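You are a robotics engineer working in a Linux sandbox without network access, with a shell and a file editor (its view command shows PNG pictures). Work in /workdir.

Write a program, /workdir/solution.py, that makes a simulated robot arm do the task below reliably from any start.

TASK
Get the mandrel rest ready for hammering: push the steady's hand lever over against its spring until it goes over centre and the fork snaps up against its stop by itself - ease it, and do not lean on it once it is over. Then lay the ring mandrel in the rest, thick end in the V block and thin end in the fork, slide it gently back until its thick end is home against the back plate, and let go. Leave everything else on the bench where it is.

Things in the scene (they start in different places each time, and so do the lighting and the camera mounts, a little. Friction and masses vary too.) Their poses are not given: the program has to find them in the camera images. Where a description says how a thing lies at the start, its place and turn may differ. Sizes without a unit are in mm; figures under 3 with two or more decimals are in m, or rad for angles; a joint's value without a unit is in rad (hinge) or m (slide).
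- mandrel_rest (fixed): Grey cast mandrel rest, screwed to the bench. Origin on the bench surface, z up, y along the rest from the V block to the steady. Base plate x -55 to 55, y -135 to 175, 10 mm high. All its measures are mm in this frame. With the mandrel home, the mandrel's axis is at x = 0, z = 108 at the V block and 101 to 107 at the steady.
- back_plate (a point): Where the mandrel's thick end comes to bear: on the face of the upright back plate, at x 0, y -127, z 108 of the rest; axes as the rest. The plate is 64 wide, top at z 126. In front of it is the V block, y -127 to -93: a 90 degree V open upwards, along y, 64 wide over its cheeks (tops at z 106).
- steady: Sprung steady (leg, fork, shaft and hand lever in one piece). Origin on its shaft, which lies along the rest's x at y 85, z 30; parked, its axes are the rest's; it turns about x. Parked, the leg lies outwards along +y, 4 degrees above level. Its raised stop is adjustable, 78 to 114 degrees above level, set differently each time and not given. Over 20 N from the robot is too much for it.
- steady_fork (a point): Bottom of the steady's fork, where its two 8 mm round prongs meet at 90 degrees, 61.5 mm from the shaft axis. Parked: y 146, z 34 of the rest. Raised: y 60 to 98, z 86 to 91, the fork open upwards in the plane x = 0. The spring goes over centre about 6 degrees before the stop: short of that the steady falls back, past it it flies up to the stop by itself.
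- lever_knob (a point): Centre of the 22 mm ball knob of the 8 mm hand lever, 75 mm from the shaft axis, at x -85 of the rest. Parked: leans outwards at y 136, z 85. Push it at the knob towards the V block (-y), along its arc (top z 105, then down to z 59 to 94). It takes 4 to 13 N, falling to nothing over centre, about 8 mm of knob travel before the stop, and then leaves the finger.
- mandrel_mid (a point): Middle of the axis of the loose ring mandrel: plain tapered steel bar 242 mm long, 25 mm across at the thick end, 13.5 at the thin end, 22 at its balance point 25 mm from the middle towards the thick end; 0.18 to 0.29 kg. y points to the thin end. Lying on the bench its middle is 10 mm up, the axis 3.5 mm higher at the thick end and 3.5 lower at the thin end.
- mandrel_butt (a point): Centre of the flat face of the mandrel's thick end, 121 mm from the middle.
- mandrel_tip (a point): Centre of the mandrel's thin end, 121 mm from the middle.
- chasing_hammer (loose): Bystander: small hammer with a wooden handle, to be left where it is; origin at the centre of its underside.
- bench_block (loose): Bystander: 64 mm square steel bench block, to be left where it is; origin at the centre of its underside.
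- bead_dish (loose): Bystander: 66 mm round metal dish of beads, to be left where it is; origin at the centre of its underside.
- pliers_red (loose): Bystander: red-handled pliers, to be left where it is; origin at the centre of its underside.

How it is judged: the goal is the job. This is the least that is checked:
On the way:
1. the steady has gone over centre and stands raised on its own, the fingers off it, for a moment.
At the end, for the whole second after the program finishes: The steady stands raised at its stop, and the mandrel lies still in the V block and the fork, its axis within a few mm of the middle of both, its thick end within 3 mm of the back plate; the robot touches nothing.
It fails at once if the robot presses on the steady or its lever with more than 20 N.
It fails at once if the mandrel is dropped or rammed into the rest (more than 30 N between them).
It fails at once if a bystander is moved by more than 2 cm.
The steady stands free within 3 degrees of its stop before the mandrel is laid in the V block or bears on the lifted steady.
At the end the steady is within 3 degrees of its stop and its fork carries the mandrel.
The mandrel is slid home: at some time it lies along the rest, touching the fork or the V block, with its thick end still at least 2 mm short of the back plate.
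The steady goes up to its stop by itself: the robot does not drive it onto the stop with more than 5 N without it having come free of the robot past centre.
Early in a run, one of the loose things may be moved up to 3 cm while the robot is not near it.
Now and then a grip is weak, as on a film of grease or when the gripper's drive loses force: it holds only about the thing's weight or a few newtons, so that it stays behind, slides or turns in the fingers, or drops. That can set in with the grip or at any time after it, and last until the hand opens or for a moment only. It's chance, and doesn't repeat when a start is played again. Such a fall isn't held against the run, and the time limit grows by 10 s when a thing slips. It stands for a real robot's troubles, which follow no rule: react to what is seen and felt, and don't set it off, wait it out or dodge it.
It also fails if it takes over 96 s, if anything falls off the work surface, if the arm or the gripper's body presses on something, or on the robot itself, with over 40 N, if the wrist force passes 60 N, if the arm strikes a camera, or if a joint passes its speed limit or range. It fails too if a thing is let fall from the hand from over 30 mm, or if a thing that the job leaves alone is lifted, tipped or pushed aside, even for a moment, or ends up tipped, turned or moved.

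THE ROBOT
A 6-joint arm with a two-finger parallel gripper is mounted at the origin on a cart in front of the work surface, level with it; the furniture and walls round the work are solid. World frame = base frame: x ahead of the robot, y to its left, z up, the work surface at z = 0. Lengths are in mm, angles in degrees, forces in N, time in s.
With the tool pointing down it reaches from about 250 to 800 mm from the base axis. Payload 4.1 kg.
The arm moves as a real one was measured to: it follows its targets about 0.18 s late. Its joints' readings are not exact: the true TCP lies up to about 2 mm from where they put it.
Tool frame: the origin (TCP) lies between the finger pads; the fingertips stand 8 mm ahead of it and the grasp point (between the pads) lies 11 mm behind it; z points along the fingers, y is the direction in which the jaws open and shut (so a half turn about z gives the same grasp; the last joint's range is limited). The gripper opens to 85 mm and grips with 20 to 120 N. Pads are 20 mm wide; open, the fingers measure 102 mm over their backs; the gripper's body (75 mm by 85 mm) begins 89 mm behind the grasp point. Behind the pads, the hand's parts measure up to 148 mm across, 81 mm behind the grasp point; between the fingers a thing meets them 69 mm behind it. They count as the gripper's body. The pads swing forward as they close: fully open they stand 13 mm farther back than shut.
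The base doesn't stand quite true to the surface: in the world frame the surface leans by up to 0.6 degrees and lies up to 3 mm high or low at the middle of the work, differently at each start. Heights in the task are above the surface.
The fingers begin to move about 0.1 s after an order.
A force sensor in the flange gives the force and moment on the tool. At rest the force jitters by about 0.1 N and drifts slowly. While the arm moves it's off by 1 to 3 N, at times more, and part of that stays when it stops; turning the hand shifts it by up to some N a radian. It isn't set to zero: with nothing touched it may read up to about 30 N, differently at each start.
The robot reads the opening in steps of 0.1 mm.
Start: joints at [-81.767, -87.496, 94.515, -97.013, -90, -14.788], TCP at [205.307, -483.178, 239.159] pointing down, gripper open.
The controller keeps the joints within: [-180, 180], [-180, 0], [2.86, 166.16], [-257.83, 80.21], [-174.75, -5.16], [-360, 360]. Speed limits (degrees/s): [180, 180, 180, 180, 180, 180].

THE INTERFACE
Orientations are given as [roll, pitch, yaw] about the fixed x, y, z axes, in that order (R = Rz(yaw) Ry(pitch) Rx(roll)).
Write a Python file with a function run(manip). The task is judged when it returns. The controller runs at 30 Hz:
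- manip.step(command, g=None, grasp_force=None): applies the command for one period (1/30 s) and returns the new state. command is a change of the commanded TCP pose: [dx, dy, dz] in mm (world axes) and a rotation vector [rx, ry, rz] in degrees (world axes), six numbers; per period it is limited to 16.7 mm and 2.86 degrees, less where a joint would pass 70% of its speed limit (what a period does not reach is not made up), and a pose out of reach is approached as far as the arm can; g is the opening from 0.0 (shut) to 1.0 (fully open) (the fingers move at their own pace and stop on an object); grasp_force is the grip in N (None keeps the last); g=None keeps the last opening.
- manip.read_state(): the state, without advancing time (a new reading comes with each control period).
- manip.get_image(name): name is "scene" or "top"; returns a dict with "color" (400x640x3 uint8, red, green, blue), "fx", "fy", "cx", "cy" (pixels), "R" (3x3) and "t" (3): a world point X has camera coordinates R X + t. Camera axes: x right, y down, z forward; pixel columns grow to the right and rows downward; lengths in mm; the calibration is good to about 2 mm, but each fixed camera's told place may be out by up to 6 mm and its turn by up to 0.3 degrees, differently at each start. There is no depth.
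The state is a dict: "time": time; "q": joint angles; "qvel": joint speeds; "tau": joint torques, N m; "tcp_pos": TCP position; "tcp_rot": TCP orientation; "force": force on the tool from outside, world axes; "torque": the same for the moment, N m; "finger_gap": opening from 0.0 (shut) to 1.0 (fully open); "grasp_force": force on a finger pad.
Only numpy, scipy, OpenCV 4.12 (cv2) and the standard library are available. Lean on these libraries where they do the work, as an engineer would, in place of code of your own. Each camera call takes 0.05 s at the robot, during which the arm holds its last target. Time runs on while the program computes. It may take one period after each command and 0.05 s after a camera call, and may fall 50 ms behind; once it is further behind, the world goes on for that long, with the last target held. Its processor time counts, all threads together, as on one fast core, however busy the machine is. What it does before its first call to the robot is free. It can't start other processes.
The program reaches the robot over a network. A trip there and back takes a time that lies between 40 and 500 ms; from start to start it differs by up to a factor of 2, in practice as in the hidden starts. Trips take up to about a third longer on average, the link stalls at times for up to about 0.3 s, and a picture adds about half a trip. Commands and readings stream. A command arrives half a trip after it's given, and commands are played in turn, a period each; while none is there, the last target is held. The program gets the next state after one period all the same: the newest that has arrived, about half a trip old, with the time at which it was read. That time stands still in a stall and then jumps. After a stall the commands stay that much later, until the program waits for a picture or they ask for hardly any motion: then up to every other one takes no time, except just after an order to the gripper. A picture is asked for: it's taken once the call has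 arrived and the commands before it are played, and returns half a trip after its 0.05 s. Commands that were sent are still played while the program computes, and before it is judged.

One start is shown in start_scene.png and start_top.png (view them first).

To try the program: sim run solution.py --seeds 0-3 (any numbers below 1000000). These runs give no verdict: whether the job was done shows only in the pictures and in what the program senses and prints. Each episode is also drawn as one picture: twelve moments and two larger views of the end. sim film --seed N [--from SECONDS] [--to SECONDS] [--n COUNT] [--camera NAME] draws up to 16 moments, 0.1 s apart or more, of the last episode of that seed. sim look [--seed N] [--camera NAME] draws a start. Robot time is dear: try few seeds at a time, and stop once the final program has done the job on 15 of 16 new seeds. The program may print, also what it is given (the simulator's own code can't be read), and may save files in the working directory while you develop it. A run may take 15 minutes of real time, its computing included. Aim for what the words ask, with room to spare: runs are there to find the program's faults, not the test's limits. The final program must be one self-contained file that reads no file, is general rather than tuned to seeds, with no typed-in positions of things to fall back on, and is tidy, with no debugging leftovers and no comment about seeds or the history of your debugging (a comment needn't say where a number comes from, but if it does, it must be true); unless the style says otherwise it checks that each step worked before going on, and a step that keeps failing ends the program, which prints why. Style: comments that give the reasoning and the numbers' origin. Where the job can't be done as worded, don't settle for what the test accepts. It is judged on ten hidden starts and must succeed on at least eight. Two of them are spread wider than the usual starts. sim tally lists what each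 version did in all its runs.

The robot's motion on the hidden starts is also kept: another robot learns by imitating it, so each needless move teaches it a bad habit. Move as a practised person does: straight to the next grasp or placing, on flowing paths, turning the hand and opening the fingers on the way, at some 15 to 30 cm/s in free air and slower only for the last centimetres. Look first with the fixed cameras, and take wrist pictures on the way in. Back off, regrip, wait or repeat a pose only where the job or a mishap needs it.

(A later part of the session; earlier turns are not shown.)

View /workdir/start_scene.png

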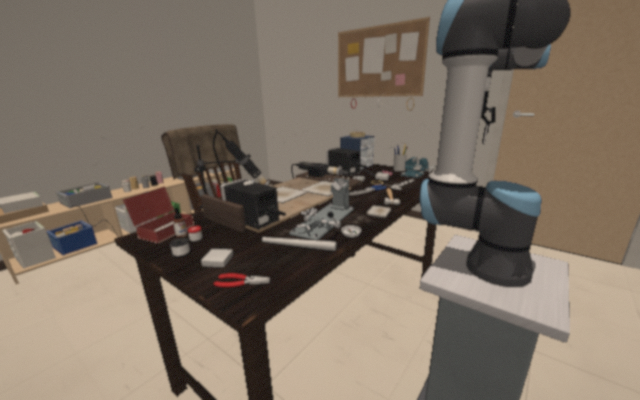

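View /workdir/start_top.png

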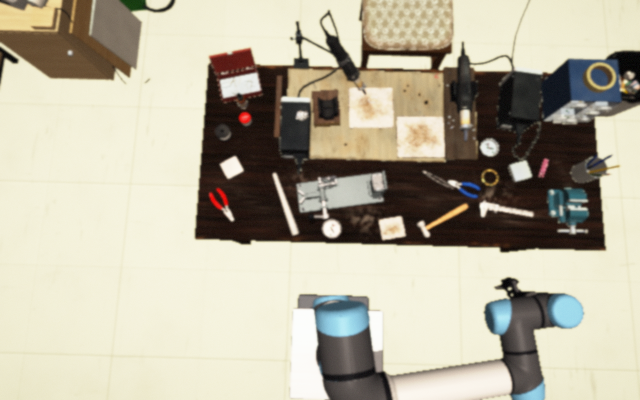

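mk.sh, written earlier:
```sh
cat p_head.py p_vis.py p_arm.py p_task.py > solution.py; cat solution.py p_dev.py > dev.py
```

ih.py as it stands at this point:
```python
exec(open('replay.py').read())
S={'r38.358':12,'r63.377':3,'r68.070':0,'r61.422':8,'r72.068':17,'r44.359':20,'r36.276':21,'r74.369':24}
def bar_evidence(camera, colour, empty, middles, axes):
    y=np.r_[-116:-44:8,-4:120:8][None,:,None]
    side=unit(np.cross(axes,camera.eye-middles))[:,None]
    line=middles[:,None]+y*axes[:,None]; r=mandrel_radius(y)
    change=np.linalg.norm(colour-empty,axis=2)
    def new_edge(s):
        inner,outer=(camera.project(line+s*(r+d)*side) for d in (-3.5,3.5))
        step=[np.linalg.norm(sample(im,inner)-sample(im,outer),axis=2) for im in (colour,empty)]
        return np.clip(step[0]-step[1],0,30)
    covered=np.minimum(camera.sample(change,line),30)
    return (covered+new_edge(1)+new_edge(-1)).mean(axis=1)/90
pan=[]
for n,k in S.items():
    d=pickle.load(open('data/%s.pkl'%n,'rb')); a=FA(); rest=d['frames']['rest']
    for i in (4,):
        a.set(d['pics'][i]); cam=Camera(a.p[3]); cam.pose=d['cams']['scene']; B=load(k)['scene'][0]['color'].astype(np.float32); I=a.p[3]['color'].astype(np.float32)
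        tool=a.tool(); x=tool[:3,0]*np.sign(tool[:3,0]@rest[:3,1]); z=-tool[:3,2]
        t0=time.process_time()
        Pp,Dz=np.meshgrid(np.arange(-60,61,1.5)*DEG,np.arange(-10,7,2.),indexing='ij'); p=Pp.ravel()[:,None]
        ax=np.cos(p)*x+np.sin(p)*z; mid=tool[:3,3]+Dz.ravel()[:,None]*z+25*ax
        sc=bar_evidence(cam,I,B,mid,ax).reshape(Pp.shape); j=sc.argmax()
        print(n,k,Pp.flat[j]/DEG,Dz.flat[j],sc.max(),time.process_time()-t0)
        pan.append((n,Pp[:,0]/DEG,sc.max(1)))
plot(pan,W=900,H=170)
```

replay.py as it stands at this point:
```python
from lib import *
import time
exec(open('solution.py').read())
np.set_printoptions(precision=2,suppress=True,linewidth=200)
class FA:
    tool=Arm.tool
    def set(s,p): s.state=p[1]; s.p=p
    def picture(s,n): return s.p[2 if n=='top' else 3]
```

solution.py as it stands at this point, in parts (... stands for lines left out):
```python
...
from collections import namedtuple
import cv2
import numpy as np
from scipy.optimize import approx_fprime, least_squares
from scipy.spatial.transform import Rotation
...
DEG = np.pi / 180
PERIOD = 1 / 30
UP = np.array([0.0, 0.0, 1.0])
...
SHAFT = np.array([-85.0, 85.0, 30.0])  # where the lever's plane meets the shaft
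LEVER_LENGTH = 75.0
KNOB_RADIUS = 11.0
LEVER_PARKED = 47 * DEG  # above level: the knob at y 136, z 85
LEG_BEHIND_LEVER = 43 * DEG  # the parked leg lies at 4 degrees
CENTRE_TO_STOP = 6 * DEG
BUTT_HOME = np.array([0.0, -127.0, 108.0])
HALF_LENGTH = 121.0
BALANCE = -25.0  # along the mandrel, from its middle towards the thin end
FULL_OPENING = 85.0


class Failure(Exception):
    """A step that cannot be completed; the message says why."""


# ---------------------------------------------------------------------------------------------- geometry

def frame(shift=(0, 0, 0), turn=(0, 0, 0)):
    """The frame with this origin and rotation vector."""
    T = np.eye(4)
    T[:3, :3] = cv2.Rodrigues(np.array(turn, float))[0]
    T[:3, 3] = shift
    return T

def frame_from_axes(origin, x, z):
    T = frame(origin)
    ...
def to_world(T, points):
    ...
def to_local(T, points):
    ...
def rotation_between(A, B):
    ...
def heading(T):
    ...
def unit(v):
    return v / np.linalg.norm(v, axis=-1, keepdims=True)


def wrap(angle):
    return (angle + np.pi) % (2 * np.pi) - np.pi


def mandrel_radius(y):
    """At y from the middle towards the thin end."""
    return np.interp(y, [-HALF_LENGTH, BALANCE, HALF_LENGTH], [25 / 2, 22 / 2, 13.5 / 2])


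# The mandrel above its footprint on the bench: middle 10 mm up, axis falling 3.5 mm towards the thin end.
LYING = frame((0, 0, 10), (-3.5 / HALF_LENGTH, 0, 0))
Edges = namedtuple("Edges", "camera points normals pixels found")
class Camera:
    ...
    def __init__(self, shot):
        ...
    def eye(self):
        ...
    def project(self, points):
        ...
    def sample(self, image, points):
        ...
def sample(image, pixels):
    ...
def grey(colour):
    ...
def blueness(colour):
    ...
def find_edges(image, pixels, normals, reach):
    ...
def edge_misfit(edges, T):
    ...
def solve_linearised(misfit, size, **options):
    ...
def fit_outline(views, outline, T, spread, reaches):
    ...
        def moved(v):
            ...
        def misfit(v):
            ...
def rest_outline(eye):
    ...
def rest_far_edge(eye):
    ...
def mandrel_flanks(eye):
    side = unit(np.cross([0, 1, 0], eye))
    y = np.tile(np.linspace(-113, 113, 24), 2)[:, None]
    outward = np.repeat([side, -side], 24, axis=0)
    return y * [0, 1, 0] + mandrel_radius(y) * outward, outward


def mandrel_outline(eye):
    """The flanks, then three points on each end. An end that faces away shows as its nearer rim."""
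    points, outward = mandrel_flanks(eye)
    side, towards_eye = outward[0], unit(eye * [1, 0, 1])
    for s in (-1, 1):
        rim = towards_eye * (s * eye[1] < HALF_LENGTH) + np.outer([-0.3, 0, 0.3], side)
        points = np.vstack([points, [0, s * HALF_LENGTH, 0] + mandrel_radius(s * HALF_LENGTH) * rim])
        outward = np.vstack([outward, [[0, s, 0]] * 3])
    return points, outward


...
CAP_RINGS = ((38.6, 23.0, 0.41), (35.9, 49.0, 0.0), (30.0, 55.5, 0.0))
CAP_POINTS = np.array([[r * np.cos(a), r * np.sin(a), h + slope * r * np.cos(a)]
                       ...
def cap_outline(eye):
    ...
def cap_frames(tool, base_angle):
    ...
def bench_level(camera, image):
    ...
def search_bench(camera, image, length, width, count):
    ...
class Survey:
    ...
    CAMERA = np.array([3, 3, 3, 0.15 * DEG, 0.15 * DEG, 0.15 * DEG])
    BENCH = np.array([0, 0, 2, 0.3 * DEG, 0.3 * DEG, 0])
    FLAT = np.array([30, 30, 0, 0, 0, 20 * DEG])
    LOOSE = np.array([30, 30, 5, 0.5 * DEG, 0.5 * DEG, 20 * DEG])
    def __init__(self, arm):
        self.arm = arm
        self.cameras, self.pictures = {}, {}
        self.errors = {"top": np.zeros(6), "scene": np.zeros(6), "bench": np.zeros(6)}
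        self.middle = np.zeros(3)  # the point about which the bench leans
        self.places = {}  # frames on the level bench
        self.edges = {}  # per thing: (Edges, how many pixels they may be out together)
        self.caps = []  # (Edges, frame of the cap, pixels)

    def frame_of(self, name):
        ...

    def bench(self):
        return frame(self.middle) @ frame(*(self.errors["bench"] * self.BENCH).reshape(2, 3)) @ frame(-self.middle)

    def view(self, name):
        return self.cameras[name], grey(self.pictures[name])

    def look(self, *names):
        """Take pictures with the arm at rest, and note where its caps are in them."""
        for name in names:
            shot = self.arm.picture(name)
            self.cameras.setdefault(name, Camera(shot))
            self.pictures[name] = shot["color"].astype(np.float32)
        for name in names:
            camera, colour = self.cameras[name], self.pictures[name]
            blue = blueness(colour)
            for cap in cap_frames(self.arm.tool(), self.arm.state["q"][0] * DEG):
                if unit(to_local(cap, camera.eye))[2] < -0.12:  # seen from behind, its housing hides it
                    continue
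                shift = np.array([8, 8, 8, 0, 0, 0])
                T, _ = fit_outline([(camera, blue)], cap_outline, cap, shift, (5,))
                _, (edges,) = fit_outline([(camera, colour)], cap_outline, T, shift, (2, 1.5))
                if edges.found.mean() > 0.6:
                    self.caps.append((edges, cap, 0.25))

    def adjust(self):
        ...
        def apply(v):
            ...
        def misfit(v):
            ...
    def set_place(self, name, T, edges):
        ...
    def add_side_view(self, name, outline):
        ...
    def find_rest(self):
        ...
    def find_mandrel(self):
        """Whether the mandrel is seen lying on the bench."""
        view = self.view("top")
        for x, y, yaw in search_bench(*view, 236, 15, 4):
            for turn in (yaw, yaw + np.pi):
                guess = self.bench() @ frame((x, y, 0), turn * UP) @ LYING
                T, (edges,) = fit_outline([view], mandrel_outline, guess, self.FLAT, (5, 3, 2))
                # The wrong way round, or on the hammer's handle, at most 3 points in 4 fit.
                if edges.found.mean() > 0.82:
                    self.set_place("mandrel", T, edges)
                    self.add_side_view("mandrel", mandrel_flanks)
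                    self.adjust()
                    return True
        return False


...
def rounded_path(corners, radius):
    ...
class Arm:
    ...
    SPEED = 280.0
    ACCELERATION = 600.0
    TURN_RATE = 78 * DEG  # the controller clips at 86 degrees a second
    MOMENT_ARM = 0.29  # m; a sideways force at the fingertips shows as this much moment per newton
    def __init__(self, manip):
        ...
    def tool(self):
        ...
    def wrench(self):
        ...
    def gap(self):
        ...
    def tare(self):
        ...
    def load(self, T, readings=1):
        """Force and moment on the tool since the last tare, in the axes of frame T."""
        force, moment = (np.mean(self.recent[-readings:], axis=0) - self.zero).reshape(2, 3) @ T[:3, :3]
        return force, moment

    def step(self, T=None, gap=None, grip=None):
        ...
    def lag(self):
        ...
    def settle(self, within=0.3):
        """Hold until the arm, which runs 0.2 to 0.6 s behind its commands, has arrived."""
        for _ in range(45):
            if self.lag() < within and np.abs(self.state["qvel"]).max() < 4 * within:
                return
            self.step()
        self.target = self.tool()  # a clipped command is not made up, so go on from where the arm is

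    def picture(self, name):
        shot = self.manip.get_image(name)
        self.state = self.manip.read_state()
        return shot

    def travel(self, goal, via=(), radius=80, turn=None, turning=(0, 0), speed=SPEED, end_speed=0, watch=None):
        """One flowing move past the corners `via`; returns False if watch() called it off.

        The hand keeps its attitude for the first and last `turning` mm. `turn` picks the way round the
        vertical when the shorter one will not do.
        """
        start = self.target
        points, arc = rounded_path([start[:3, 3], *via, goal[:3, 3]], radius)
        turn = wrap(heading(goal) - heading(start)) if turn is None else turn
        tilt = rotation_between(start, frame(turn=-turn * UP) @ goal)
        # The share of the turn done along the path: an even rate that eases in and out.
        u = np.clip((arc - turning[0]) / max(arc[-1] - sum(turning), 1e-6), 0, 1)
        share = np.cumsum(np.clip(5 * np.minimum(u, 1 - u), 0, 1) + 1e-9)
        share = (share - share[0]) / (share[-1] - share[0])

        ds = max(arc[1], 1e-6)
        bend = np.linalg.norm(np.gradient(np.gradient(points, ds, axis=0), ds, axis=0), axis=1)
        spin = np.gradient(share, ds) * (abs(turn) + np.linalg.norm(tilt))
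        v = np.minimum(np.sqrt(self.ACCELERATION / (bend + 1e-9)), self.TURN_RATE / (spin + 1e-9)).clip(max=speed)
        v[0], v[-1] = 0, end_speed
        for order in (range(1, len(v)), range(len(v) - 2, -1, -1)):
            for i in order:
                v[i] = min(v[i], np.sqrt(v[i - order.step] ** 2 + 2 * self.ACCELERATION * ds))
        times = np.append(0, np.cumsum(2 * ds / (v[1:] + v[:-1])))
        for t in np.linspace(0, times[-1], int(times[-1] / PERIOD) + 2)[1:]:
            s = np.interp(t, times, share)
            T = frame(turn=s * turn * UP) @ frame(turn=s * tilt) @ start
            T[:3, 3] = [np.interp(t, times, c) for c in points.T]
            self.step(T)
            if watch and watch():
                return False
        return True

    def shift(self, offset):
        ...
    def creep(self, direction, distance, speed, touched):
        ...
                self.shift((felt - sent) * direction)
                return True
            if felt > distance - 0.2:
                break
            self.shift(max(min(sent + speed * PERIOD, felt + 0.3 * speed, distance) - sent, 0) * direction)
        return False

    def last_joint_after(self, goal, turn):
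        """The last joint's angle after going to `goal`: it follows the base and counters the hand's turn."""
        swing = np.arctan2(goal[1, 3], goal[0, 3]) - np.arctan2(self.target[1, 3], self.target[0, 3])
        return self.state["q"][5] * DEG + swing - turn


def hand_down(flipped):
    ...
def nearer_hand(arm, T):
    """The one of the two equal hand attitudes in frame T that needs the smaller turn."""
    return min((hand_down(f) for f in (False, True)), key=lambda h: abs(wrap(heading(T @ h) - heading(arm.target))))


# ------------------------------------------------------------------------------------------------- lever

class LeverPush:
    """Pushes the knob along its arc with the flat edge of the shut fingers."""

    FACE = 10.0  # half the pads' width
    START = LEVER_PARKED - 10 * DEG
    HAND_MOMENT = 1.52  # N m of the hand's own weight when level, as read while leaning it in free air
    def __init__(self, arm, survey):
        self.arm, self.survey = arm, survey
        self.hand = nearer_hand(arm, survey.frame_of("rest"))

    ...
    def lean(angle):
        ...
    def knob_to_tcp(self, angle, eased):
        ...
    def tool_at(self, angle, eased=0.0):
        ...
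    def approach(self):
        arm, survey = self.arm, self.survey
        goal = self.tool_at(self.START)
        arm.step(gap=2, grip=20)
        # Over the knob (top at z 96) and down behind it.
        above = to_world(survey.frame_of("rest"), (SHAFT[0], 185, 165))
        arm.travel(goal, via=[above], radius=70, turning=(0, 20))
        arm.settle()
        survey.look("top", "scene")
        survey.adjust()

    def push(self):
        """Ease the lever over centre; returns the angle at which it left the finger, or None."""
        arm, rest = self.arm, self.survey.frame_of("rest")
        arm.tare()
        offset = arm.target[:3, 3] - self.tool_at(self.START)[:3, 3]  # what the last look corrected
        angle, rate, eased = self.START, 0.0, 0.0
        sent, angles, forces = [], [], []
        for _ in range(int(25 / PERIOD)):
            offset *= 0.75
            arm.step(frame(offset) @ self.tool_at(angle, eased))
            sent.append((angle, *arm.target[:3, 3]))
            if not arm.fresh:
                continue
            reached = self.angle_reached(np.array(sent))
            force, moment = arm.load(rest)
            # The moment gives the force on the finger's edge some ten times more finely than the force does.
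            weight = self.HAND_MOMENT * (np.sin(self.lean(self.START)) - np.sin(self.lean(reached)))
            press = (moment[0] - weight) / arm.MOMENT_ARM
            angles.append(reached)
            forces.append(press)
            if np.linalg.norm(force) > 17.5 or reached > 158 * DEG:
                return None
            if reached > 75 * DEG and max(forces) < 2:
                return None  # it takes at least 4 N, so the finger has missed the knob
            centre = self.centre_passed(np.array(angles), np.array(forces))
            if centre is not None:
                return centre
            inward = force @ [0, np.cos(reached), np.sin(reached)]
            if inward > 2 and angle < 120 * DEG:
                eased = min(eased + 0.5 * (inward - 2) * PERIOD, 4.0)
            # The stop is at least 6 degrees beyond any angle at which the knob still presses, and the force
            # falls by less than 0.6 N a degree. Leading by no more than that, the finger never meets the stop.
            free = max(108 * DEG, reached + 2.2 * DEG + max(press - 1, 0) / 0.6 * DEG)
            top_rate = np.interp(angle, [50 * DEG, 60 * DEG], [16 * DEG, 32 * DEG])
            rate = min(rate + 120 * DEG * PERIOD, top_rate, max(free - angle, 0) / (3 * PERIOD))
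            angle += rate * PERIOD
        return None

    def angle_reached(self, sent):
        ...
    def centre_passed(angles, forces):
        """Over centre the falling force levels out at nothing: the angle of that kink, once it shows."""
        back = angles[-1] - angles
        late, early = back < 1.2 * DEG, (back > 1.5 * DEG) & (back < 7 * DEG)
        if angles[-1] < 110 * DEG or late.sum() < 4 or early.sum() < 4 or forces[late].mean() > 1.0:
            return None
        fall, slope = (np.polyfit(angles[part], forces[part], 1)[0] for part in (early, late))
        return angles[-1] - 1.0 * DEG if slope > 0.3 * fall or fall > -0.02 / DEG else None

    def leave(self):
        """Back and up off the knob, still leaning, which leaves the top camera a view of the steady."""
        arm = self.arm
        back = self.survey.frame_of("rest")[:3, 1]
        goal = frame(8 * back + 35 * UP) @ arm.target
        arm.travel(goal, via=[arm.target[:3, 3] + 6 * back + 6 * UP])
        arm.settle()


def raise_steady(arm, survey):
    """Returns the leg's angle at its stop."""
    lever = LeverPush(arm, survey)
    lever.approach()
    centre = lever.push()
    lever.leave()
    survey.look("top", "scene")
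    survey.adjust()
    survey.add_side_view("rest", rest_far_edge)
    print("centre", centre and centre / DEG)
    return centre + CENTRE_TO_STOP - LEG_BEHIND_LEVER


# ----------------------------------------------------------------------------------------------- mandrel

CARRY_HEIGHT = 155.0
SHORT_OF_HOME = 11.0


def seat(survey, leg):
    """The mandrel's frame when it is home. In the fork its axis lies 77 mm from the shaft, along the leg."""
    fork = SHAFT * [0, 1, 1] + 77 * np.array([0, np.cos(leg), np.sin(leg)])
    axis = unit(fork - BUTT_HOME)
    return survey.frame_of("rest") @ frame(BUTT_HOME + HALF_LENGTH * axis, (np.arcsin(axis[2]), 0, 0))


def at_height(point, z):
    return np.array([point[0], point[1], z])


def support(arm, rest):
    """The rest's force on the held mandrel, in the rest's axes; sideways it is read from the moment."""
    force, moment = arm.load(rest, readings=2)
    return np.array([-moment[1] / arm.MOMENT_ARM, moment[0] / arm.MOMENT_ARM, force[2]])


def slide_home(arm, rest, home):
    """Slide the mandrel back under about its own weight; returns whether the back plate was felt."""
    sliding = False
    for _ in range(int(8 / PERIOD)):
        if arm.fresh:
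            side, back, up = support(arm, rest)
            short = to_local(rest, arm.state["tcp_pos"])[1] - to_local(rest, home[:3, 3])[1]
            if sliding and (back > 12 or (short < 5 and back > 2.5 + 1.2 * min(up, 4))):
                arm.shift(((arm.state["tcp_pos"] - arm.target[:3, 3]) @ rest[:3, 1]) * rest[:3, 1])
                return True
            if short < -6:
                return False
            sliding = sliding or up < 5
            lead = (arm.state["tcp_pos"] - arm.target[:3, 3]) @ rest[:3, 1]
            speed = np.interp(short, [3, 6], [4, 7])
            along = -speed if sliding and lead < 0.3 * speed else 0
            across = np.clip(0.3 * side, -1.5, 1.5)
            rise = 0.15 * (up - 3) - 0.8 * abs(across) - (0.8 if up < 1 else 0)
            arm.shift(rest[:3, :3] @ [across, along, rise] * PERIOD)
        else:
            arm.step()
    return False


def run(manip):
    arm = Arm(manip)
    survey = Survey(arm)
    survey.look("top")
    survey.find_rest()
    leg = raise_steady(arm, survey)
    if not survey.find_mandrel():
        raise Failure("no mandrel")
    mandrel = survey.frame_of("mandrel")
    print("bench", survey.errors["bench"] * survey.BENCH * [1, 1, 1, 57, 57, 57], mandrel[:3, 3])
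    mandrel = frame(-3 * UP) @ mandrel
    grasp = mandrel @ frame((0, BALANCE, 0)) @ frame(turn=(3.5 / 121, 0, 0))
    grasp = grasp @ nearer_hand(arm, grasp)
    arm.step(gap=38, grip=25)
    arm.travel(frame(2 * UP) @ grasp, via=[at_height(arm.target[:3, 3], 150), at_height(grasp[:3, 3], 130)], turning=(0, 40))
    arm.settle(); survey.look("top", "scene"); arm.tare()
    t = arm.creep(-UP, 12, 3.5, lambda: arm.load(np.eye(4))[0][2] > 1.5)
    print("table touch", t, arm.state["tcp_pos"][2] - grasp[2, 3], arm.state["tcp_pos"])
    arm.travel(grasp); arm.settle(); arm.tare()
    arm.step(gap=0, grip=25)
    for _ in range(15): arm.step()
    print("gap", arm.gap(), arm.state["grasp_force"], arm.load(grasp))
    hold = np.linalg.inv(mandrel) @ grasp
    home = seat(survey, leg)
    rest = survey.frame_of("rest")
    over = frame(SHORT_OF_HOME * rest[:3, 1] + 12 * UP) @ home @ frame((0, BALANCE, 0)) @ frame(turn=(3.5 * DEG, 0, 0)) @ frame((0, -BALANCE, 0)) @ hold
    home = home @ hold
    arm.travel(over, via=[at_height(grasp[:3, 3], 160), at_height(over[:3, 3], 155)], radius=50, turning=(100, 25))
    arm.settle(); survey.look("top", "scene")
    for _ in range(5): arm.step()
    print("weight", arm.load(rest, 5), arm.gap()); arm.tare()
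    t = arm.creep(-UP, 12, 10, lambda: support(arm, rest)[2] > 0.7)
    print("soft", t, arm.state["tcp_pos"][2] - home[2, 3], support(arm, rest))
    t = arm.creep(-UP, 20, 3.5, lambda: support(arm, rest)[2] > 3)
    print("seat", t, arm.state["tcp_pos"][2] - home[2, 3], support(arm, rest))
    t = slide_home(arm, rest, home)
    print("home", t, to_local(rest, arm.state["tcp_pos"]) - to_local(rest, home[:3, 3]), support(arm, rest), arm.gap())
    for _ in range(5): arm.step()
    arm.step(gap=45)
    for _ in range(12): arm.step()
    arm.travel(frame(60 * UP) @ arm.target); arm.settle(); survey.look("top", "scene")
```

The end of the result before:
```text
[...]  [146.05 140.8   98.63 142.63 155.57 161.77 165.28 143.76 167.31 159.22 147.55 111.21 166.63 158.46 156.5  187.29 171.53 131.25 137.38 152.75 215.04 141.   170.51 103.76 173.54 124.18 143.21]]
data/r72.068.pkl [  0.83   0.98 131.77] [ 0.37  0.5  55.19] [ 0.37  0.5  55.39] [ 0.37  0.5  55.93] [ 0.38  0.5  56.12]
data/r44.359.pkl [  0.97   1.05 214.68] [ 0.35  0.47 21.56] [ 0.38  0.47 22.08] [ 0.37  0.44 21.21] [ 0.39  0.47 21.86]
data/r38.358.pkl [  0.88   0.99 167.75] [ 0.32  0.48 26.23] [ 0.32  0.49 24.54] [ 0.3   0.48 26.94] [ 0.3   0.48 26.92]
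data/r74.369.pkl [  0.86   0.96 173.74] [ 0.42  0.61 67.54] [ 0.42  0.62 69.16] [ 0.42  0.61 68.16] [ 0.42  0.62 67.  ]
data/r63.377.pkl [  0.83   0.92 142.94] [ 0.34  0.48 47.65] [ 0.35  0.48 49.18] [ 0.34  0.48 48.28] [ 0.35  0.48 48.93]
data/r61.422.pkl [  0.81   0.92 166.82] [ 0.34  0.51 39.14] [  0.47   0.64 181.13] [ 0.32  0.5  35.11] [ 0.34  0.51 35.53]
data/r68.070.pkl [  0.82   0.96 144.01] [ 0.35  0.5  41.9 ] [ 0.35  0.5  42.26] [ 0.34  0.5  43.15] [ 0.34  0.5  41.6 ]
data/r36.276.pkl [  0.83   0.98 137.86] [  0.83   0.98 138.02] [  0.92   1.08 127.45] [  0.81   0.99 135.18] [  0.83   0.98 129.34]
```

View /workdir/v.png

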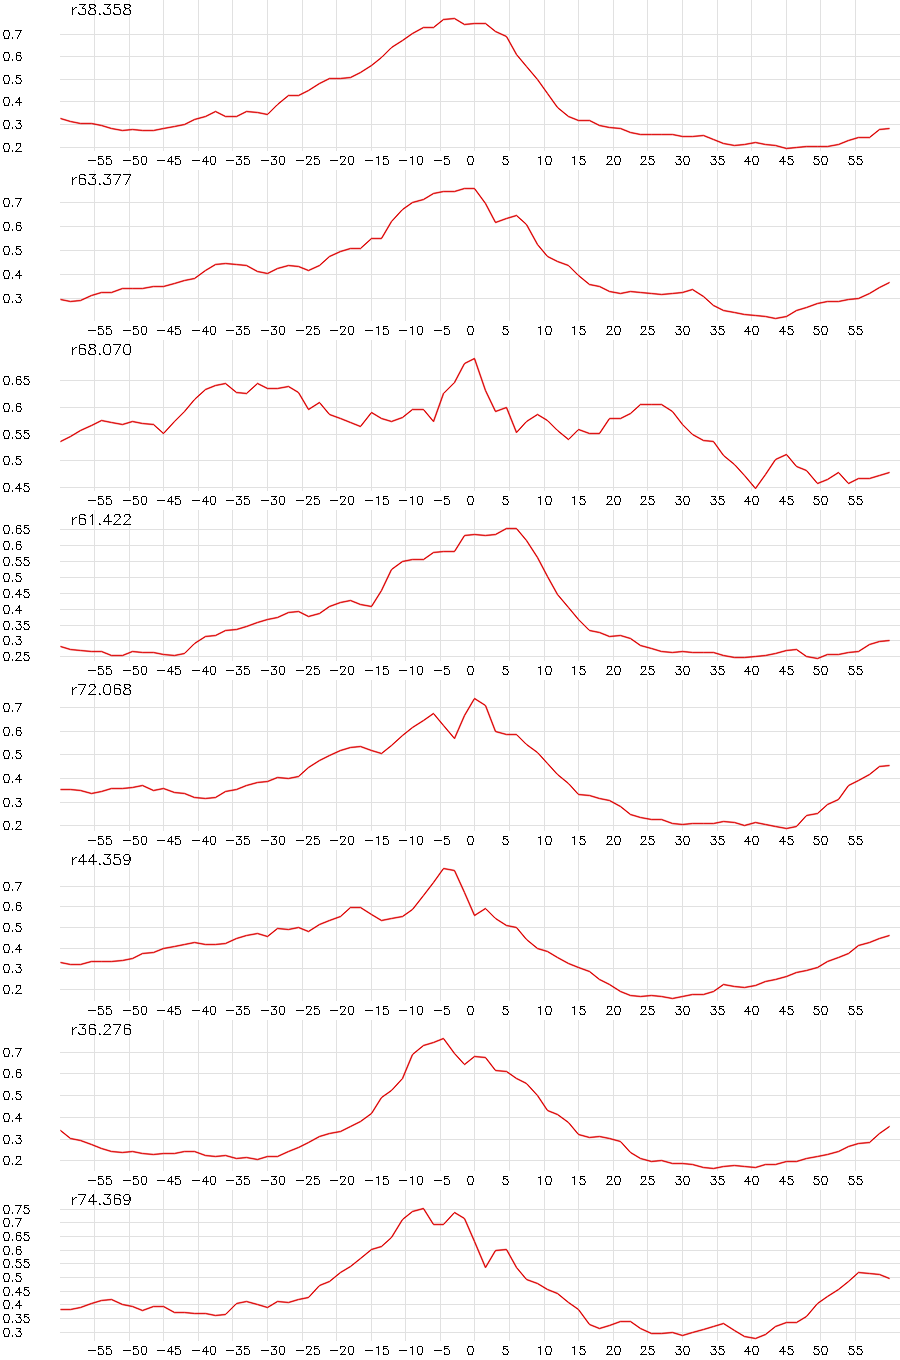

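```bash
cd /workdir/data; mv g000.pkl t; mv g001.pkl g000.pkl; mv t g001.pkl; cd ..; python3 - <<'E'
exec(open('ih.py').read().split('pan=[]')[0])
for n,k in S.items():
    d=pickle.load(open('data/%s.pkl'%n,'rb')); man=d['frames']['mandrel']; cam=Camera(d['pics'][1][3]); cam.pose=d['cams']['scene']
    B=load(k)['scene'][0]['color'].astype(np.float32); out=[]
    for im in [B]+[p[3]['color'].astype(np.float32) for p in d['pics'][1:4]]:
        T,(e,)=fit_outline([(cam,grey(im))],mandrel_flanks,man,Survey.FLAT,(3,2)); out.append((round(float(e.found.mean()),2),round(float(to_local(man,T[:3,3])[0]),1)))
    class Sv: frame_of=staticmethod(lambda n:d['frames']['rest'])
    H=seat(Sv,{12:80,3:110,0:99,8:96,17:110,20:100,21:100,24:81}[k]*DEG)
    ev=[bar_evidence(cam,d['pics'][i][3]['color'].astype(np.float32),B,H[None,:3,3]+np.outer([-2,0,2,4],UP),np.tile(H[:3,1],(4,1))).max() for i in (5,2,3)]
    print(k,out,np.array(ev))
d=pickle.load(open('data/r38.358.pkl','rb')); V=[]
for j,k,c in ((2,'top',(295,135)),(3,'scene',(255,200))):
    cam=Camera(d['pics'][2][j]); cam.pose=d['cams'][k]; o=np.array(c)-50
    v=cv2.resize(d['pics'][2][j]['color'][o[1]:o[1]+100,o[0]:o[0]+100],None,fx=8,fy=8,interpolation=cv2.INTER_CUBIC); v=(255*(v/255.)**.6).astype(np.uint8)
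    for x in (650,700,750):
      for y in (125,225):
        for z in (0,50,100,150):
            q=cam.project([x,y,z]); cv2.circle(v,tuple(map(int,((q-o+.5)*8))),3,{650:(255,0,0),700:(0,255,0),750:(0,100,255)}[x],-1)
    V.append(v)
cv2.imwrite('v.png',np.hstack(V)[...,::-1])
E
```

View /workdir/v.png

```text
12 [(1.0, 11.1), (0.79, -3.4), (0.98, 0.0), (0.6, -3.6)] [0.76 0.21 0.2 ]
3 [(1.0, 11.9), (1.0, -0.3), (1.0, -0.3), (0.54, -0.2)] [0.77 0.31 0.21]
0 [(0.33, 1.3), (0.88, -1.8), (0.56, -1.3), (0.79, 0.2)] [0.64 0.18 0.09]
8 [(0.96, -9.3), (1.0, -0.0), (1.0, -0.2), (0.85, 0.9)] [0.61 0.27 0.19]
17 [(1.0, -9.3), (0.94, 0.7), (0.92, 0.8), (0.69, 0.9)] [0.76 0.29 0.12]
20 [(0.96, 7.5), (1.0, 0.1), (1.0, -0.0), (0.73, -0.1)] [0.72 0.32 0.25]
21 [(0.5, 20.1), (0.92, 5.5), (0.92, -2.0), (0.81, 5.2)] [0.31 0.14 0.04]
24 [(0.0, 11.1), (0.88, 5.7), (0.15, 2.6), (0.79, 4.6)] [0.8  0.23 0.26]
```

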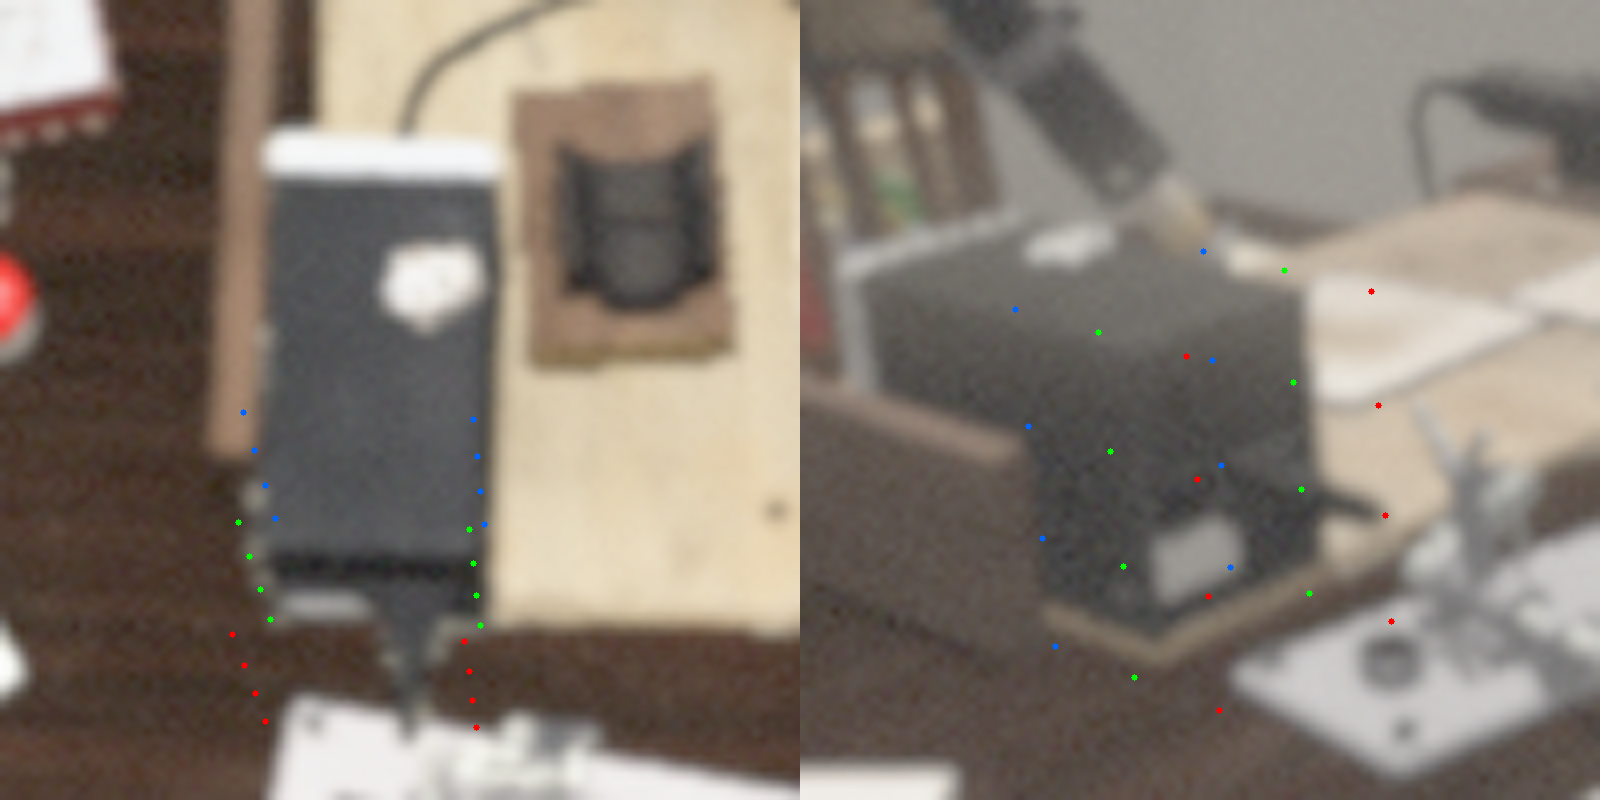

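```bash
cd /workdir; python3 - <<'E'
s=open('p_head.py').read()
s=s.replace('''class Failure(Exception):
    """A step that cannot be completed; the message says why."""
''','''class Failure(Exception):
    """A step that cannot be completed; the message says why."""


class Mishap(Exception):
    """The mandrel has left the fingers early; it has to be found and picked up again."""
''')
s=s.replace('''def mandrel_radius(y):''','''def at_height(T, z):
    return np.array([T[0, 3], T[1, 3], z])


def mandrel_radius(y):''')
s=s.replace('''def at_height(T, z):''','''def pitched(angle, y):
    """A turn about the mandrel's x axis at y along it; positive lifts the thin end."""
    return frame((0, y, 0), (angle, 0, 0)) @ frame((0, -y, 0))


def at_height(T, z):''')
open('p_head.py','w').write(s)

s=open('p_vis.py').read()
s=s.replace('''def mandrel_outline(eye):''','''def mandrel_upper_flank(eye):
    """From a low camera the underside fades into its own shadow."""
    points, outward = mandrel_flanks(eye)
    upper = outward[:, 2] > 0
    return points[upper], outward[upper]


def mandrel_outline(eye):''')
s=s.replace('self.add_side_view("mandrel", mandrel_flanks)','self.add_side_view("mandrel", mandrel_upper_flank)')
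s=s.replace('''        self.cameras, self.pictures = {}, {}
''','''        self.cameras, self.pictures = {}, {}
        self.first = {}  # each camera's first picture, in which the arm is out of the way
''')
s=s.replace('''    def look(self, *names):
        """Take pictures with the arm at rest, and note where its caps are in them."""
        for name in names:
            shot = self.arm.picture(name)
            self.cameras.setdefault(name, Camera(shot))
            self.pictures[name] = shot["color"].astype(np.float32)
        for name in names:
''','''    def look(self, *names):
        for name in names:
            shot = self.arm.picture(name)
            self.cameras.setdefault(name, Camera(shot))
            self.pictures[name] = shot["color"].astype(np.float32)
            self.first.setdefault(name, self.pictures[name])

    def sight_caps(self, *names):
        """Note where the caps are in the last pictures, taken with the arm at rest."""
        for name in names:
''')
s=s.rstrip('\n')+'''

    def bar_evidence(self, name, middles, axes):
        """For each supposed mandrel, from 0 to 1: how much it covers, and how much edge it has, that was
        not in the camera's first picture. The stretch between the fingers is left out."""
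        camera, colour, first = self.cameras[name], self.pictures[name], self.first[name]
        y = np.r_[-116:-44:8, -4:120:8][None, :, None]
        line = middles[:, None] + y * axes[:, None]
        side = unit(np.cross(axes, camera.eye - middles))[:, None]
        terms = [np.linalg.norm(camera.sample(colour - first, line), axis=2)]
        for s in (-1, 1):
            inner, outer = (camera.project(line + s * (mandrel_radius(y) + d) * side) for d in (-3.5, 3.5))
            now, then = (np.linalg.norm(sample(im, inner) - sample(im, outer), axis=2) for im in (colour, first))
            terms.append(now - then)
        return np.clip(terms, 0, 30).mean(axis=(0, 2)) / 30

    def mandrel_seen_at(self, T):
        """The score is above 0.6 with the mandrel there and about 0.3 at most without."""
        middles = T[:3, 3] + np.outer([-2, 0, 2, 4], UP)
        return self.bar_evidence("scene", middles, np.tile(T[:3, 1], (4, 1))).max() > 0.45

    def pivot_in_hand(self, T, grip_y):
        """How far the held mandrel, expected at T, has turned between the pads; 0 unless it clearly has."""
        pitch, sunk = (g.reshape(-1, 1) for g in np.meshgrid(np.arange(-70, 71, 2) * DEG, np.arange(-6, 11, 3)))
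        axes = np.cos(pitch) * T[:3, 1] + np.sin(pitch) * T[:3, 2]
        score = self.bar_evidence("scene", to_world(T, (0, grip_y, 0)) - sunk * UP - grip_y * axes, axes)
        # On a level mandrel the best pitch scatters by up to 8 degrees.
        level = score[np.abs(pitch[:, 0]) < 9 * DEG].max()
        return pitch[score.argmax(), 0] if score.max() > max(level + 0.1, 0.45) else 0.0

    def find_fallen(self):
        """The frame of a mandrel that may lie on or against the rest, or None."""
        camera, image = top = self.view("top")
        change = np.linalg.norm(self.pictures["top"] - self.first["top"], axis=2)
        change *= image > 1.7 * bench_level(*top)[2]  # not the place that it has left
        z, pitch, along = (g.reshape(-1, 1) for g in np.meshgrid(
            np.arange(10, 125, 4), np.arange(-36, 37, 2) * DEG, np.arange(-20, 21, 10)))
        rise = HALF_LENGTH * np.abs(np.sin(pitch))
        z, pitch, along = (g[(z - rise > 3) & (z + rise < 140)][:, None] for g in (z, pitch, along))
        best, best_score = None, 0.5
        for x, y, yaw in search_bench(camera, change + 12, 220, 15, 2):
            ray = np.array([x, y, 10]) - camera.eye
            for turn in (yaw, yaw + np.pi):
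                across, ahead = frame(turn=turn * UP)[:3, :2].T
                middles = camera.eye + ray * (z - camera.eye[2]) / ray[2] + along * ahead
                axes = np.cos(pitch) * ahead + np.sin(pitch) * UP
                i = sum(self.bar_evidence(name, middles, axes) for name in self.cameras).argmax()
                T = frame_from_axes(middles[i], across, np.cross(across, axes[i]))
                views = [top, (self.cameras["scene"], self.pictures["scene"])]
                spread = np.array([8, 10, 4, 2 * DEG, 0, 4 * DEG])
                T, edges = fit_outline(views, mandrel_outline, T, spread, (2.5, 2, 1.5))
                score = (edges[0].found.mean() + self.bar_evidence("scene", T[None, :3, 3], T[None, :3, 1])[0]) / 2
                if score > best_score:
                    best, best_score = T, score
        return best

    def steady_is_up(self):
        """Raised, the leg uncovers the dark pad on which it parks: that spot is then under 0.5 of the
        plate's brightness, and otherwise over 0.8."""
        camera, image = self.view("top")
        pad = [[x, y, 20] for x in (-4, 0, 4) for y in (133, 137, 141)]
        plate = [[x, y, 10] for x in (-30, -24, 24, 30) for y in (125, 135, 145)]
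        pad, plate = (camera.sample(image, to_world(self.frame_of("rest"), [p])) for p in (pad, plate))
        return pad.mean() < 0.63 * np.median(plate)

    def grip_place(self, mandrel, opening):
        """The place nearest the balance point at which the open fingers come down on bare bench."""
        camera, image = self.view("top")
        dark = bench_level(camera, image)[2]
        brightest = self.pictures["top"].max(axis=2)  # so that red handles count
        costs = {}
        for offset in (0, 6, -6, 12, -12, 18, -18):
            footprint = [[s * (opening / 2 + d), BALANCE + offset + y, 0]
                         for s in (-1, 1) for d in (4, 7, 10) for y in range(-12, 13, 4)]
            taken = camera.sample(brightest, to_world(mandrel, [footprint])) > 3.5 * dark
            costs[BALANCE + offset] = taken.sum() + abs(offset) / 20
        return min(costs, key=costs.get)

'''
open('p_vis.py','w').write(s)

s=open('p_arm.py').read()
a=s.index('    def last_joint_after')
s=s[:a]+'''    def hold(self, seconds):
        for _ in range(round(seconds / PERIOD)):
            self.step()

    def turn_to(self, goal):
        """The turn about the vertical to `goal`: the shorter way, unless the last joint, which follows
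        the base and counters the hand's turn, would come near its limit of 360 degrees."""
        turn = wrap(heading(goal) - heading(self.target))
        swing = np.arctan2(goal[1, 3], goal[0, 3]) - np.arctan2(self.target[1, 3], self.target[0, 3])
        joint = self.state["q"][5] * DEG + swing - turn
        return turn + 2 * np.pi * np.sign(joint) if abs(joint) > 340 * DEG else turn

    def hand_in(self, T):
        """The tool pointing along -z of frame T with its jaws along x, whichever way round is nearer."""
        hands = (frame_from_axes((0, 0, 0), (0, s, 0), -UP) for s in (1, -1))
        return min(hands, key=lambda hand: abs(self.turn_to(T @ hand)))

'''
s=s.replace("radius=80, turn=None, turning","radius=80, turning").replace('''        The hand keeps its attitude for the first and last `turning` mm. `turn` picks the way round the
        vertical when the shorter one will not do.
''','''        The hand keeps its attitude for the first and last `turning` mm.
''').replace("turn = wrap(heading(goal) - heading(start)) if turn is None else turn","turn = self.turn_to(goal)")
s=s.replace('''        force, moment = (np.mean(self.recent[-readings:], axis=0) - self.zero).reshape(2, 3) @ T[:3, :3]
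        return force, moment''','''        return (np.mean(self.recent[-readings:], axis=0) - self.zero).reshape(2, 3) @ T[:3, :3]''')
s=s.replace('''        for _ in range(45):
            if self.lag() < within and np.abs(self.state["qvel"]).max() < 4 * within:
                return
            self.step()
        self.target = self.tool()  # a clipped command is not made up, so go on from where the arm is
''','''        for _ in range(60):
            if self.lag() < within and np.abs(self.state["qvel"]).max() < 4 * within:
                return
            self.step()
        # What the controller clips off a command is not made up, so send the remainder.
        goal, self.target = self.target, self.tool()
        self.travel(goal, speed=60)
        self.hold(0.7)
        if self.lag() > 2:
            raise Failure("the arm does not reach its target")
''')
open('p_arm.py','w').write(s)

s=open('p_task.py').read()
s=s[:s.index('def raise_steady')]
s=s.replace('nearer_hand(arm, survey.frame_of("rest"))','arm.hand_in(survey.frame_of("rest"))')
s=s.replace("HAND_MOMENT = 1.52  # N m of the hand's own weight when level, as read while leaning it in free air","HAND_MOMENT = 1.7  # N m from the hand's own weight per sine of its lean; measured, it varies by 0.2")
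s=s.replace('''        arm.travel(goal, via=[above], radius=70, turning=(0, 20))
        arm.settle()
        survey.look("top", "scene")
        survey.adjust()''','''        arm.travel(goal, via=[above], radius=70, turning=(0, 20))
        arm.settle()
        survey.look("top", "scene")
        survey.sight_caps("top", "scene")
        survey.adjust()''')
s=s.replace('''falls by less than 0.6 N a degree.''','''falls by less than 0.45 N a degree.''').replace("max(press - 1, 0) / 0.6 * DEG","max(press - 0.7, 0) / 0.45 * DEG")
a=s.index('        back = angles[-1] - angles'); b=s.index('    def leave')
s=s[:a]+'''        back = angles[-1] - angles
        early = (back > 2 * DEG) & (back < 7 * DEG)
        now = forces[-3:].mean()
        if angles[-1] < 110 * DEG or early.sum() < 5 or now > 1.5:
            return None
        slope, on_line = np.polyfit(back[early], forces[early], 1)  # 0.15 to 0.3 N a degree
        if slope < 0.04 / DEG:
            return None
        # Two signs must agree, each in degrees of the earlier fall: the force stands clear of the line
        # that it was following, and it has hardly fallen over the last 1.5 degrees.
        past = (now - on_line) / slope
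        fallen = (np.interp(1.5 * DEG, back[::-1], forces[::-1]) - now) / slope
        return angles[-1] - past if past > 1.4 * DEG and fallen < 0.5 * DEG else None

'''+s[b:]
s=s.replace('''            if np.linalg.norm(force) > 17.5 or reached > 158 * DEG:
                return None
''','''            if np.linalg.norm(force) > 17 or reached > 158 * DEG:
                return None
            if reached > 112 * DEG and min(forces[-20:]) < 1.5 and press > min(forces[-20:]) + 1.5:
                return reached - CENTRE_TO_STOP  # the knob again, so it is at its stop already
''')
s+='''def raise_steady(arm, survey):
    """Returns the leg's angle at its stop."""
    for _ in range(3):
        lever = LeverPush(arm, survey)
        lever.approach()
        centre = lever.push()
        lever.leave()
        survey.look("top", "scene")
        if survey.steady_is_up():
            survey.sight_caps("top", "scene")
            survey.adjust()
            survey.add_side_view("rest", rest_far_edge)
            # Without the kink, take the middle of the stop's range; laying feels for the seat anyway.
            return 96 * DEG if centre is None else centre + CENTRE_TO_STOP - LEG_BEHIND_LEVER
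        print("The steady is not up; pushing again.")
    raise Failure("the steady does not stay raised")


# ----------------------------------------------------------------------------------------------- mandrel

def seat(rest, leg):
    """The mandrel's frame when it is home. In the fork its axis lies 77 mm from the shaft along the leg,
    which gives the 101 to 107 mm of the description."""
    fork = SHAFT * [0, 1, 1] + 77 * np.array([0, np.cos(leg), np.sin(leg)])
    axis = unit(fork - BUTT_HOME)
    return rest @ frame(BUTT_HOME + HALF_LENGTH * axis, (np.arcsin(axis[2]), 0, 0))


class Grip:
    """One go with the mandrel, from picking it up to letting it go."""

    OPENING = 36.0  # 7 mm to spare on either side, and little room taken from the neighbours
    FORCE = 27.0  # many times the weight, yet 1 N at an end pivots the mandrel, so both ends find their seats
    LIFT = 70.0
    SHORT_OF_HOME = 11.0

    def __init__(self, arm, survey, mandrel, on_bench):
        self.arm, self.survey, self.on_bench = arm, survey, on_bench
        self.grip_y = survey.grip_place(mandrel, self.OPENING) if on_bench else BALANCE
        # With the TCP just above the axis the fingertips clear the bench by 3 mm, over twice the survey's scatter.
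        at_grip = frame((0, self.grip_y, 0.5))
        self.hold = at_grip @ arm.hand_in(mandrel @ at_grip)  # the tool in the mandrel's frame
        self.grasp = mandrel @ self.hold
        self.held_gap = None
        self.slipped = False

    def lost(self):
        """Keeps watch on the opening: on the taper even a small slip shows as a step in it."""
        change = abs(self.arm.gap() - self.held_gap)
        self.slipped |= change > 0.2 or self.arm.state["grasp_force"] < self.FORCE / 2
        return change > 7

    def move(self, goal, **options):
        if not self.arm.travel(goal, watch=self.lost, **options):
            raise Mishap("the mandrel has slipped out of the fingers")

    def close(self):
        arm = self.arm
        for _ in range(2):
            arm.step(gap=0, grip=self.FORCE)
            gaps = []
            while len(gaps) < 45 and not (len(gaps) > 4 and gaps[-4] - gaps[-1] < 0.15 and gaps[-1] < 28):
                arm.step()
                gaps += [arm.gap()] * arm.fresh
            if not 12 < arm.gap() < 28:
                raise Mishap("the fingers have not closed on the mandrel")
            if arm.state["grasp_force"] > self.FORCE / 2:
                break
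            print("The grip is weak; gripping again.")
            self.open()
        else:
            raise Mishap("the gripper does not grip")
        self.held_gap = arm.gap()

    def open(self):
        self.arm.step(gap=self.OPENING)
        for _ in range(45):
            if self.arm.gap() > self.OPENING - 6:
                return
            self.arm.step()
        raise Failure("the fingers do not open")

    def pressing(self, newtons):
        return self.arm.load(np.eye(4), readings=2)[0, 2] > newtons

    def pick(self):
        arm = self.arm
        arm.step(gap=self.OPENING)
        # Fingertips above the fork (115 mm) on the way, then straight down.
        via = [at_height(arm.target, max(arm.target[2, 3], 145)), at_height(self.grasp, max(self.grasp[2, 3] + 60, 135))]
        arm.travel(frame(0 * UP if self.on_bench else 20 * UP) @ self.grasp, via=via, turning=(0, 45))
        arm.settle(within=1.0)
        if not self.on_bench:  # there may be parts of the rest beside it
            arm.hold(0.2)
            arm.tare()
            arm.creep(-UP, 20, 5, lambda: self.pressing(2))
            self.hold = self.hold @ np.linalg.inv(self.grasp) @ arm.target
            self.grasp = arm.target
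        self.close()

    def pivot(self):
        """A weak grip lets the mandrel swing down with no sign in the fingers or the wrist, so look."""
        self.survey.look("scene")
        if self.lost():
            raise Mishap("the mandrel has slipped out of the fingers")
        return self.survey.pivot_in_hand(self.arm.tool() @ np.linalg.inv(self.hold), self.grip_y)

    def lift(self, spot):
        self.move(frame(self.LIFT * UP) @ self.grasp, end_speed=40)
        pivot = self.pivot()
        if pivot:
            self.put_down(spot, pivot)
            raise Mishap("the mandrel has turned in the fingers")

    def carry(self, goal, height=150):
        """Over the fork and the V block; a swinging end must also clear a box 145 mm high nearby."""
        arm = self.arm
        height = max(height + 28 * min(abs(arm.turn_to(goal)) / (40 * DEG), 1), arm.target[2, 3] + 10)
        still = [max(height - 35 - T[2, 3], 0) for T in (arm.target, goal)]
        self.move(goal, via=[at_height(arm.target, height), at_height(goal, height)], radius=55, turning=still)

    def put_down(self, spot, pivot):
        """Lay the mandrel back on the bench. If it hangs, the hand comes down in an arc about its low end."""
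        arm = self.arm
        low_end = HALF_LENGTH if pivot < 0 else -HALF_LENGTH
        flat = frame(12 * UP) @ spot @ self.hold  # it may also have sunk by the 8 mm of pad below it
        arc = [to_world(frame(12 * UP) @ spot @ pitched(a, low_end), self.hold[:3, 3]) for a in np.linspace(pivot, 0, 5)]
        if np.linalg.norm(arm.target[:2, 3] - flat[:2, 3]) > 30:
            self.carry(frame(arc[0] - arc[-1]) @ flat, height=165 + abs(np.sin(pivot) * (low_end - self.grip_y)))
        else:
            arc = arc[1:]
        self.move(flat, via=arc[1:-1] if pivot else (), radius=20, speed=80)
        arm.settle()
        arm.tare()
        arm.creep(-UP, 14, 5, lambda: self.pressing(3) or self.lost())
        self.open()

    def support(self, rest):
        """The rest's force on the mandrel in the rest's axes; the moment gives the level parts more finely."""
        force, moment = self.arm.load(rest, readings=2)
        return -moment[1] / self.arm.MOMENT_ARM, moment[0] / self.arm.MOMENT_ARM, force[2]

    def lay(self, home, spot):
        """Thick end first into the V block, short of the back plate; the thin end then sinks into the fork."""
        arm, rest = self.arm, self.survey.frame_of("rest")
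        laid = frame(self.SHORT_OF_HOME * rest[:3, 1]) @ home @ pitched(2 * DEG, self.grip_y) @ self.hold
        self.carry(frame(13 * UP) @ laid)
        arm.settle(within=0.5)
        pivot = self.pivot()
        if abs(pivot) > 12 * DEG:
            self.put_down(spot, pivot)
            raise Mishap("the mandrel has turned in the fingers")
        arm.hold(0.1)
        arm.tare()
        # The seat is known to about 2 mm and is stiff, some 15 N a mm, so the end of the way is felt slowly.
        if not self.slipped:
            self.move(frame(7 * UP) @ laid, speed=30, end_speed=5)
        felt = arm.creep(-UP, arm.target[2, 3] - laid[2, 3] + 6, 4.5, lambda: self.pressing(3) or self.lost())
        if self.lost():
            raise Mishap("the mandrel has slipped out of the fingers")
        if not felt:
            self.put_down(spot, 0.0)
            raise Mishap("the fork does not carry the mandrel")

    def slide(self, home_y, unsure):
        """Slide back under about the mandrel's own weight; returns whether the back plate was felt."""
        arm, rest = self.arm, self.survey.frame_of("rest")
        sliding = False
        for _ in range(int(10 / PERIOD)):
            side, back, up = self.support(rest)
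            y = to_local(rest, arm.state["tcp_pos"])[1]
            lead = y - to_local(rest, arm.target[:3, 3])[1]
            near = unsure or y < home_y + 5
            # Friction in the V is about as large as the load on it; the plate is what clearly exceeds that.
            if sliding and back > (2.5 + 1.2 * min(up, 4) if near else 10):
                arm.shift(lead * rest[:3, 1])
                return True
            if y < home_y - (10 if unsure else 6) or self.lost():
                return False
            sliding = sliding or up < 5
            speed = 4.5 if near else 8
            along = -speed if sliding and lead < 0.3 * speed else 0
            # Give way to a flank and follow it down to the middle. With 0.3 s of delay and 15 N a mm,
            # higher gains would bounce.
            across = np.clip(0.3 * side, -1.5, 1.5)
            rise = 0.15 * (up - 3) - 0.8 * abs(across) - 0.8 * (up < 1)
            arm.shift(rest[:3, :3] @ [across, along, rise] * PERIOD * arm.fresh)
        return False

    def slide_home(self, home):
        rest = self.survey.frame_of("rest")
        home_y = to_local(rest, (home @ self.hold)[:3, 3])[1]
        for _ in range(3):
            if self.slide(home_y, self.slipped):
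                self.arm.hold(0.1)
                self.open()
                return
            print("The back plate was not felt; gripping again.")
            self.open()
            self.close()
            self.slipped = True
            home_y = to_local(rest, self.arm.target[:3, 3])[1] - 4
        raise Failure("the mandrel does not slide home")


def rise_clear(arm):
    """Open the fingers and take them straight up, off whatever is between them."""
    arm.step(gap=Grip.OPENING + 10)
    arm.travel(frame(55 * UP) @ arm.target)


def find_again(arm, survey, start):
    """After a mishap: get out of the top camera's way and find the mandrel, once it has stopped rolling.

    Returns its frame and whether it lies flat on the bench.
    """
    rest = survey.frame_of("rest")
    lookouts = [start]
    if np.linalg.norm(to_local(rest, arm.target[:3, 3])[:2]) > 210:  # it is away from the rest: a near one may do
        lookouts.insert(0, rest @ frame((-110, -30, 180)) @ arm.hand_in(rest))
    arm.step(gap=Grip.OPENING + 10)
    for lookout in lookouts:
        goal = frame(lookout[:3, 3]) @ arm.hand_in(np.eye(4)) if lookout is start else lookout
        arm.travel(goal, via=[at_height(arm.target, max(arm.target[2, 3], 190))], turning=(30, 0))
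        arm.settle()
        last = None
        for _ in range(12):
            survey.look("top", "scene")
            # Seen from above it may look flat and yet lean on something; then the side view does not fit.
            flat = survey.find_mandrel() and survey.mandrel_is_flat()
            T = survey.frame_of("mandrel") if flat else survey.find_fallen() if lookout is start else None
            if T is None and (last is None or lookout is not start):
                break
            ends = None if T is None else to_world(T, [[0, -HALF_LENGTH, 0], [0, HALF_LENGTH, 0]])
            if ends is not None and last is not None and np.abs(ends - last)[:, :2].max() < (1.0 if flat else 3.0):
                return T, flat
            last = ends
            arm.hold(0.2)
    raise Failure("the mandrel is not to be seen lying still")


def do_job(arm):
    start = arm.target
    survey = Survey(arm)
    survey.look("top", "scene")
    survey.sight_caps("top")
    survey.find_rest()
    leg = raise_steady(arm, survey)
    # Loose things may have been moved since the start, so the mandrel is located only now.
    if survey.find_mandrel():
        mandrel, on_bench = survey.frame_of("mandrel"), True
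    else:
        mandrel, on_bench = find_again(arm, survey, start)
    spot = mandrel  # a free place on the bench, should it have to be put down

    for _ in range(4):
        try:
            steady_up = survey.steady_is_up()
            if on_bench and not steady_up:
                leg = raise_steady(arm, survey)
            home = seat(survey.frame_of("rest"), leg)
            grip = Grip(arm, survey, mandrel, on_bench)
            spot = mandrel if on_bench else spot
            grip.pick()
            grip.lift(spot)
            if not (on_bench or steady_up):
                grip.put_down(spot, 0.0)
                raise Mishap("the mandrel had to be taken off the fallen steady")
            grip.lay(home, spot)
            grip.slide_home(home)
            rise_clear(arm)
            arm.settle(within=2.0)
            survey.look("scene")
            if survey.mandrel_seen_at(home):
                return
            raise Mishap("the mandrel is not to be seen in the rest")
        except Mishap as mishap:
            print(f"At {arm.state['time']:.1f} s {mishap}.")
            mandrel, on_bench = find_again(arm, survey, start)
    raise Failure("the mandrel could not be laid in the rest in four goes")


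def run(manip):
    try:
        do_job(Arm(manip))
        print("Done: the steady is up and the mandrel is home.")
    except Failure as failure:
        print(f"Stopped: {failure}.")
'''
open('p_task.py','w').write(s)
s=open('p_vis.py').read()
s=s.replace('''    def bar_evidence(self''','''    def mandrel_is_flat(self):
        """Whether the side view, too, has the mandrel's upper edge where the bench puts it."""
        T = self.frame_of("mandrel")
        side = [edges for edges, _ in self.edges["mandrel"][1:]]
        return bool(side) and np.abs(edge_misfit(side[0], T)).mean() < 0.6 and abs(self.errors["bench"]).max() < 3

    def bar_evidence(self''')
open('p_vis.py','w').write(s)
E
sh mk.sh; python3 -c "exec(open('solution.py').read())"; wc -l solution.py
```

```text
1082 solution.py
```

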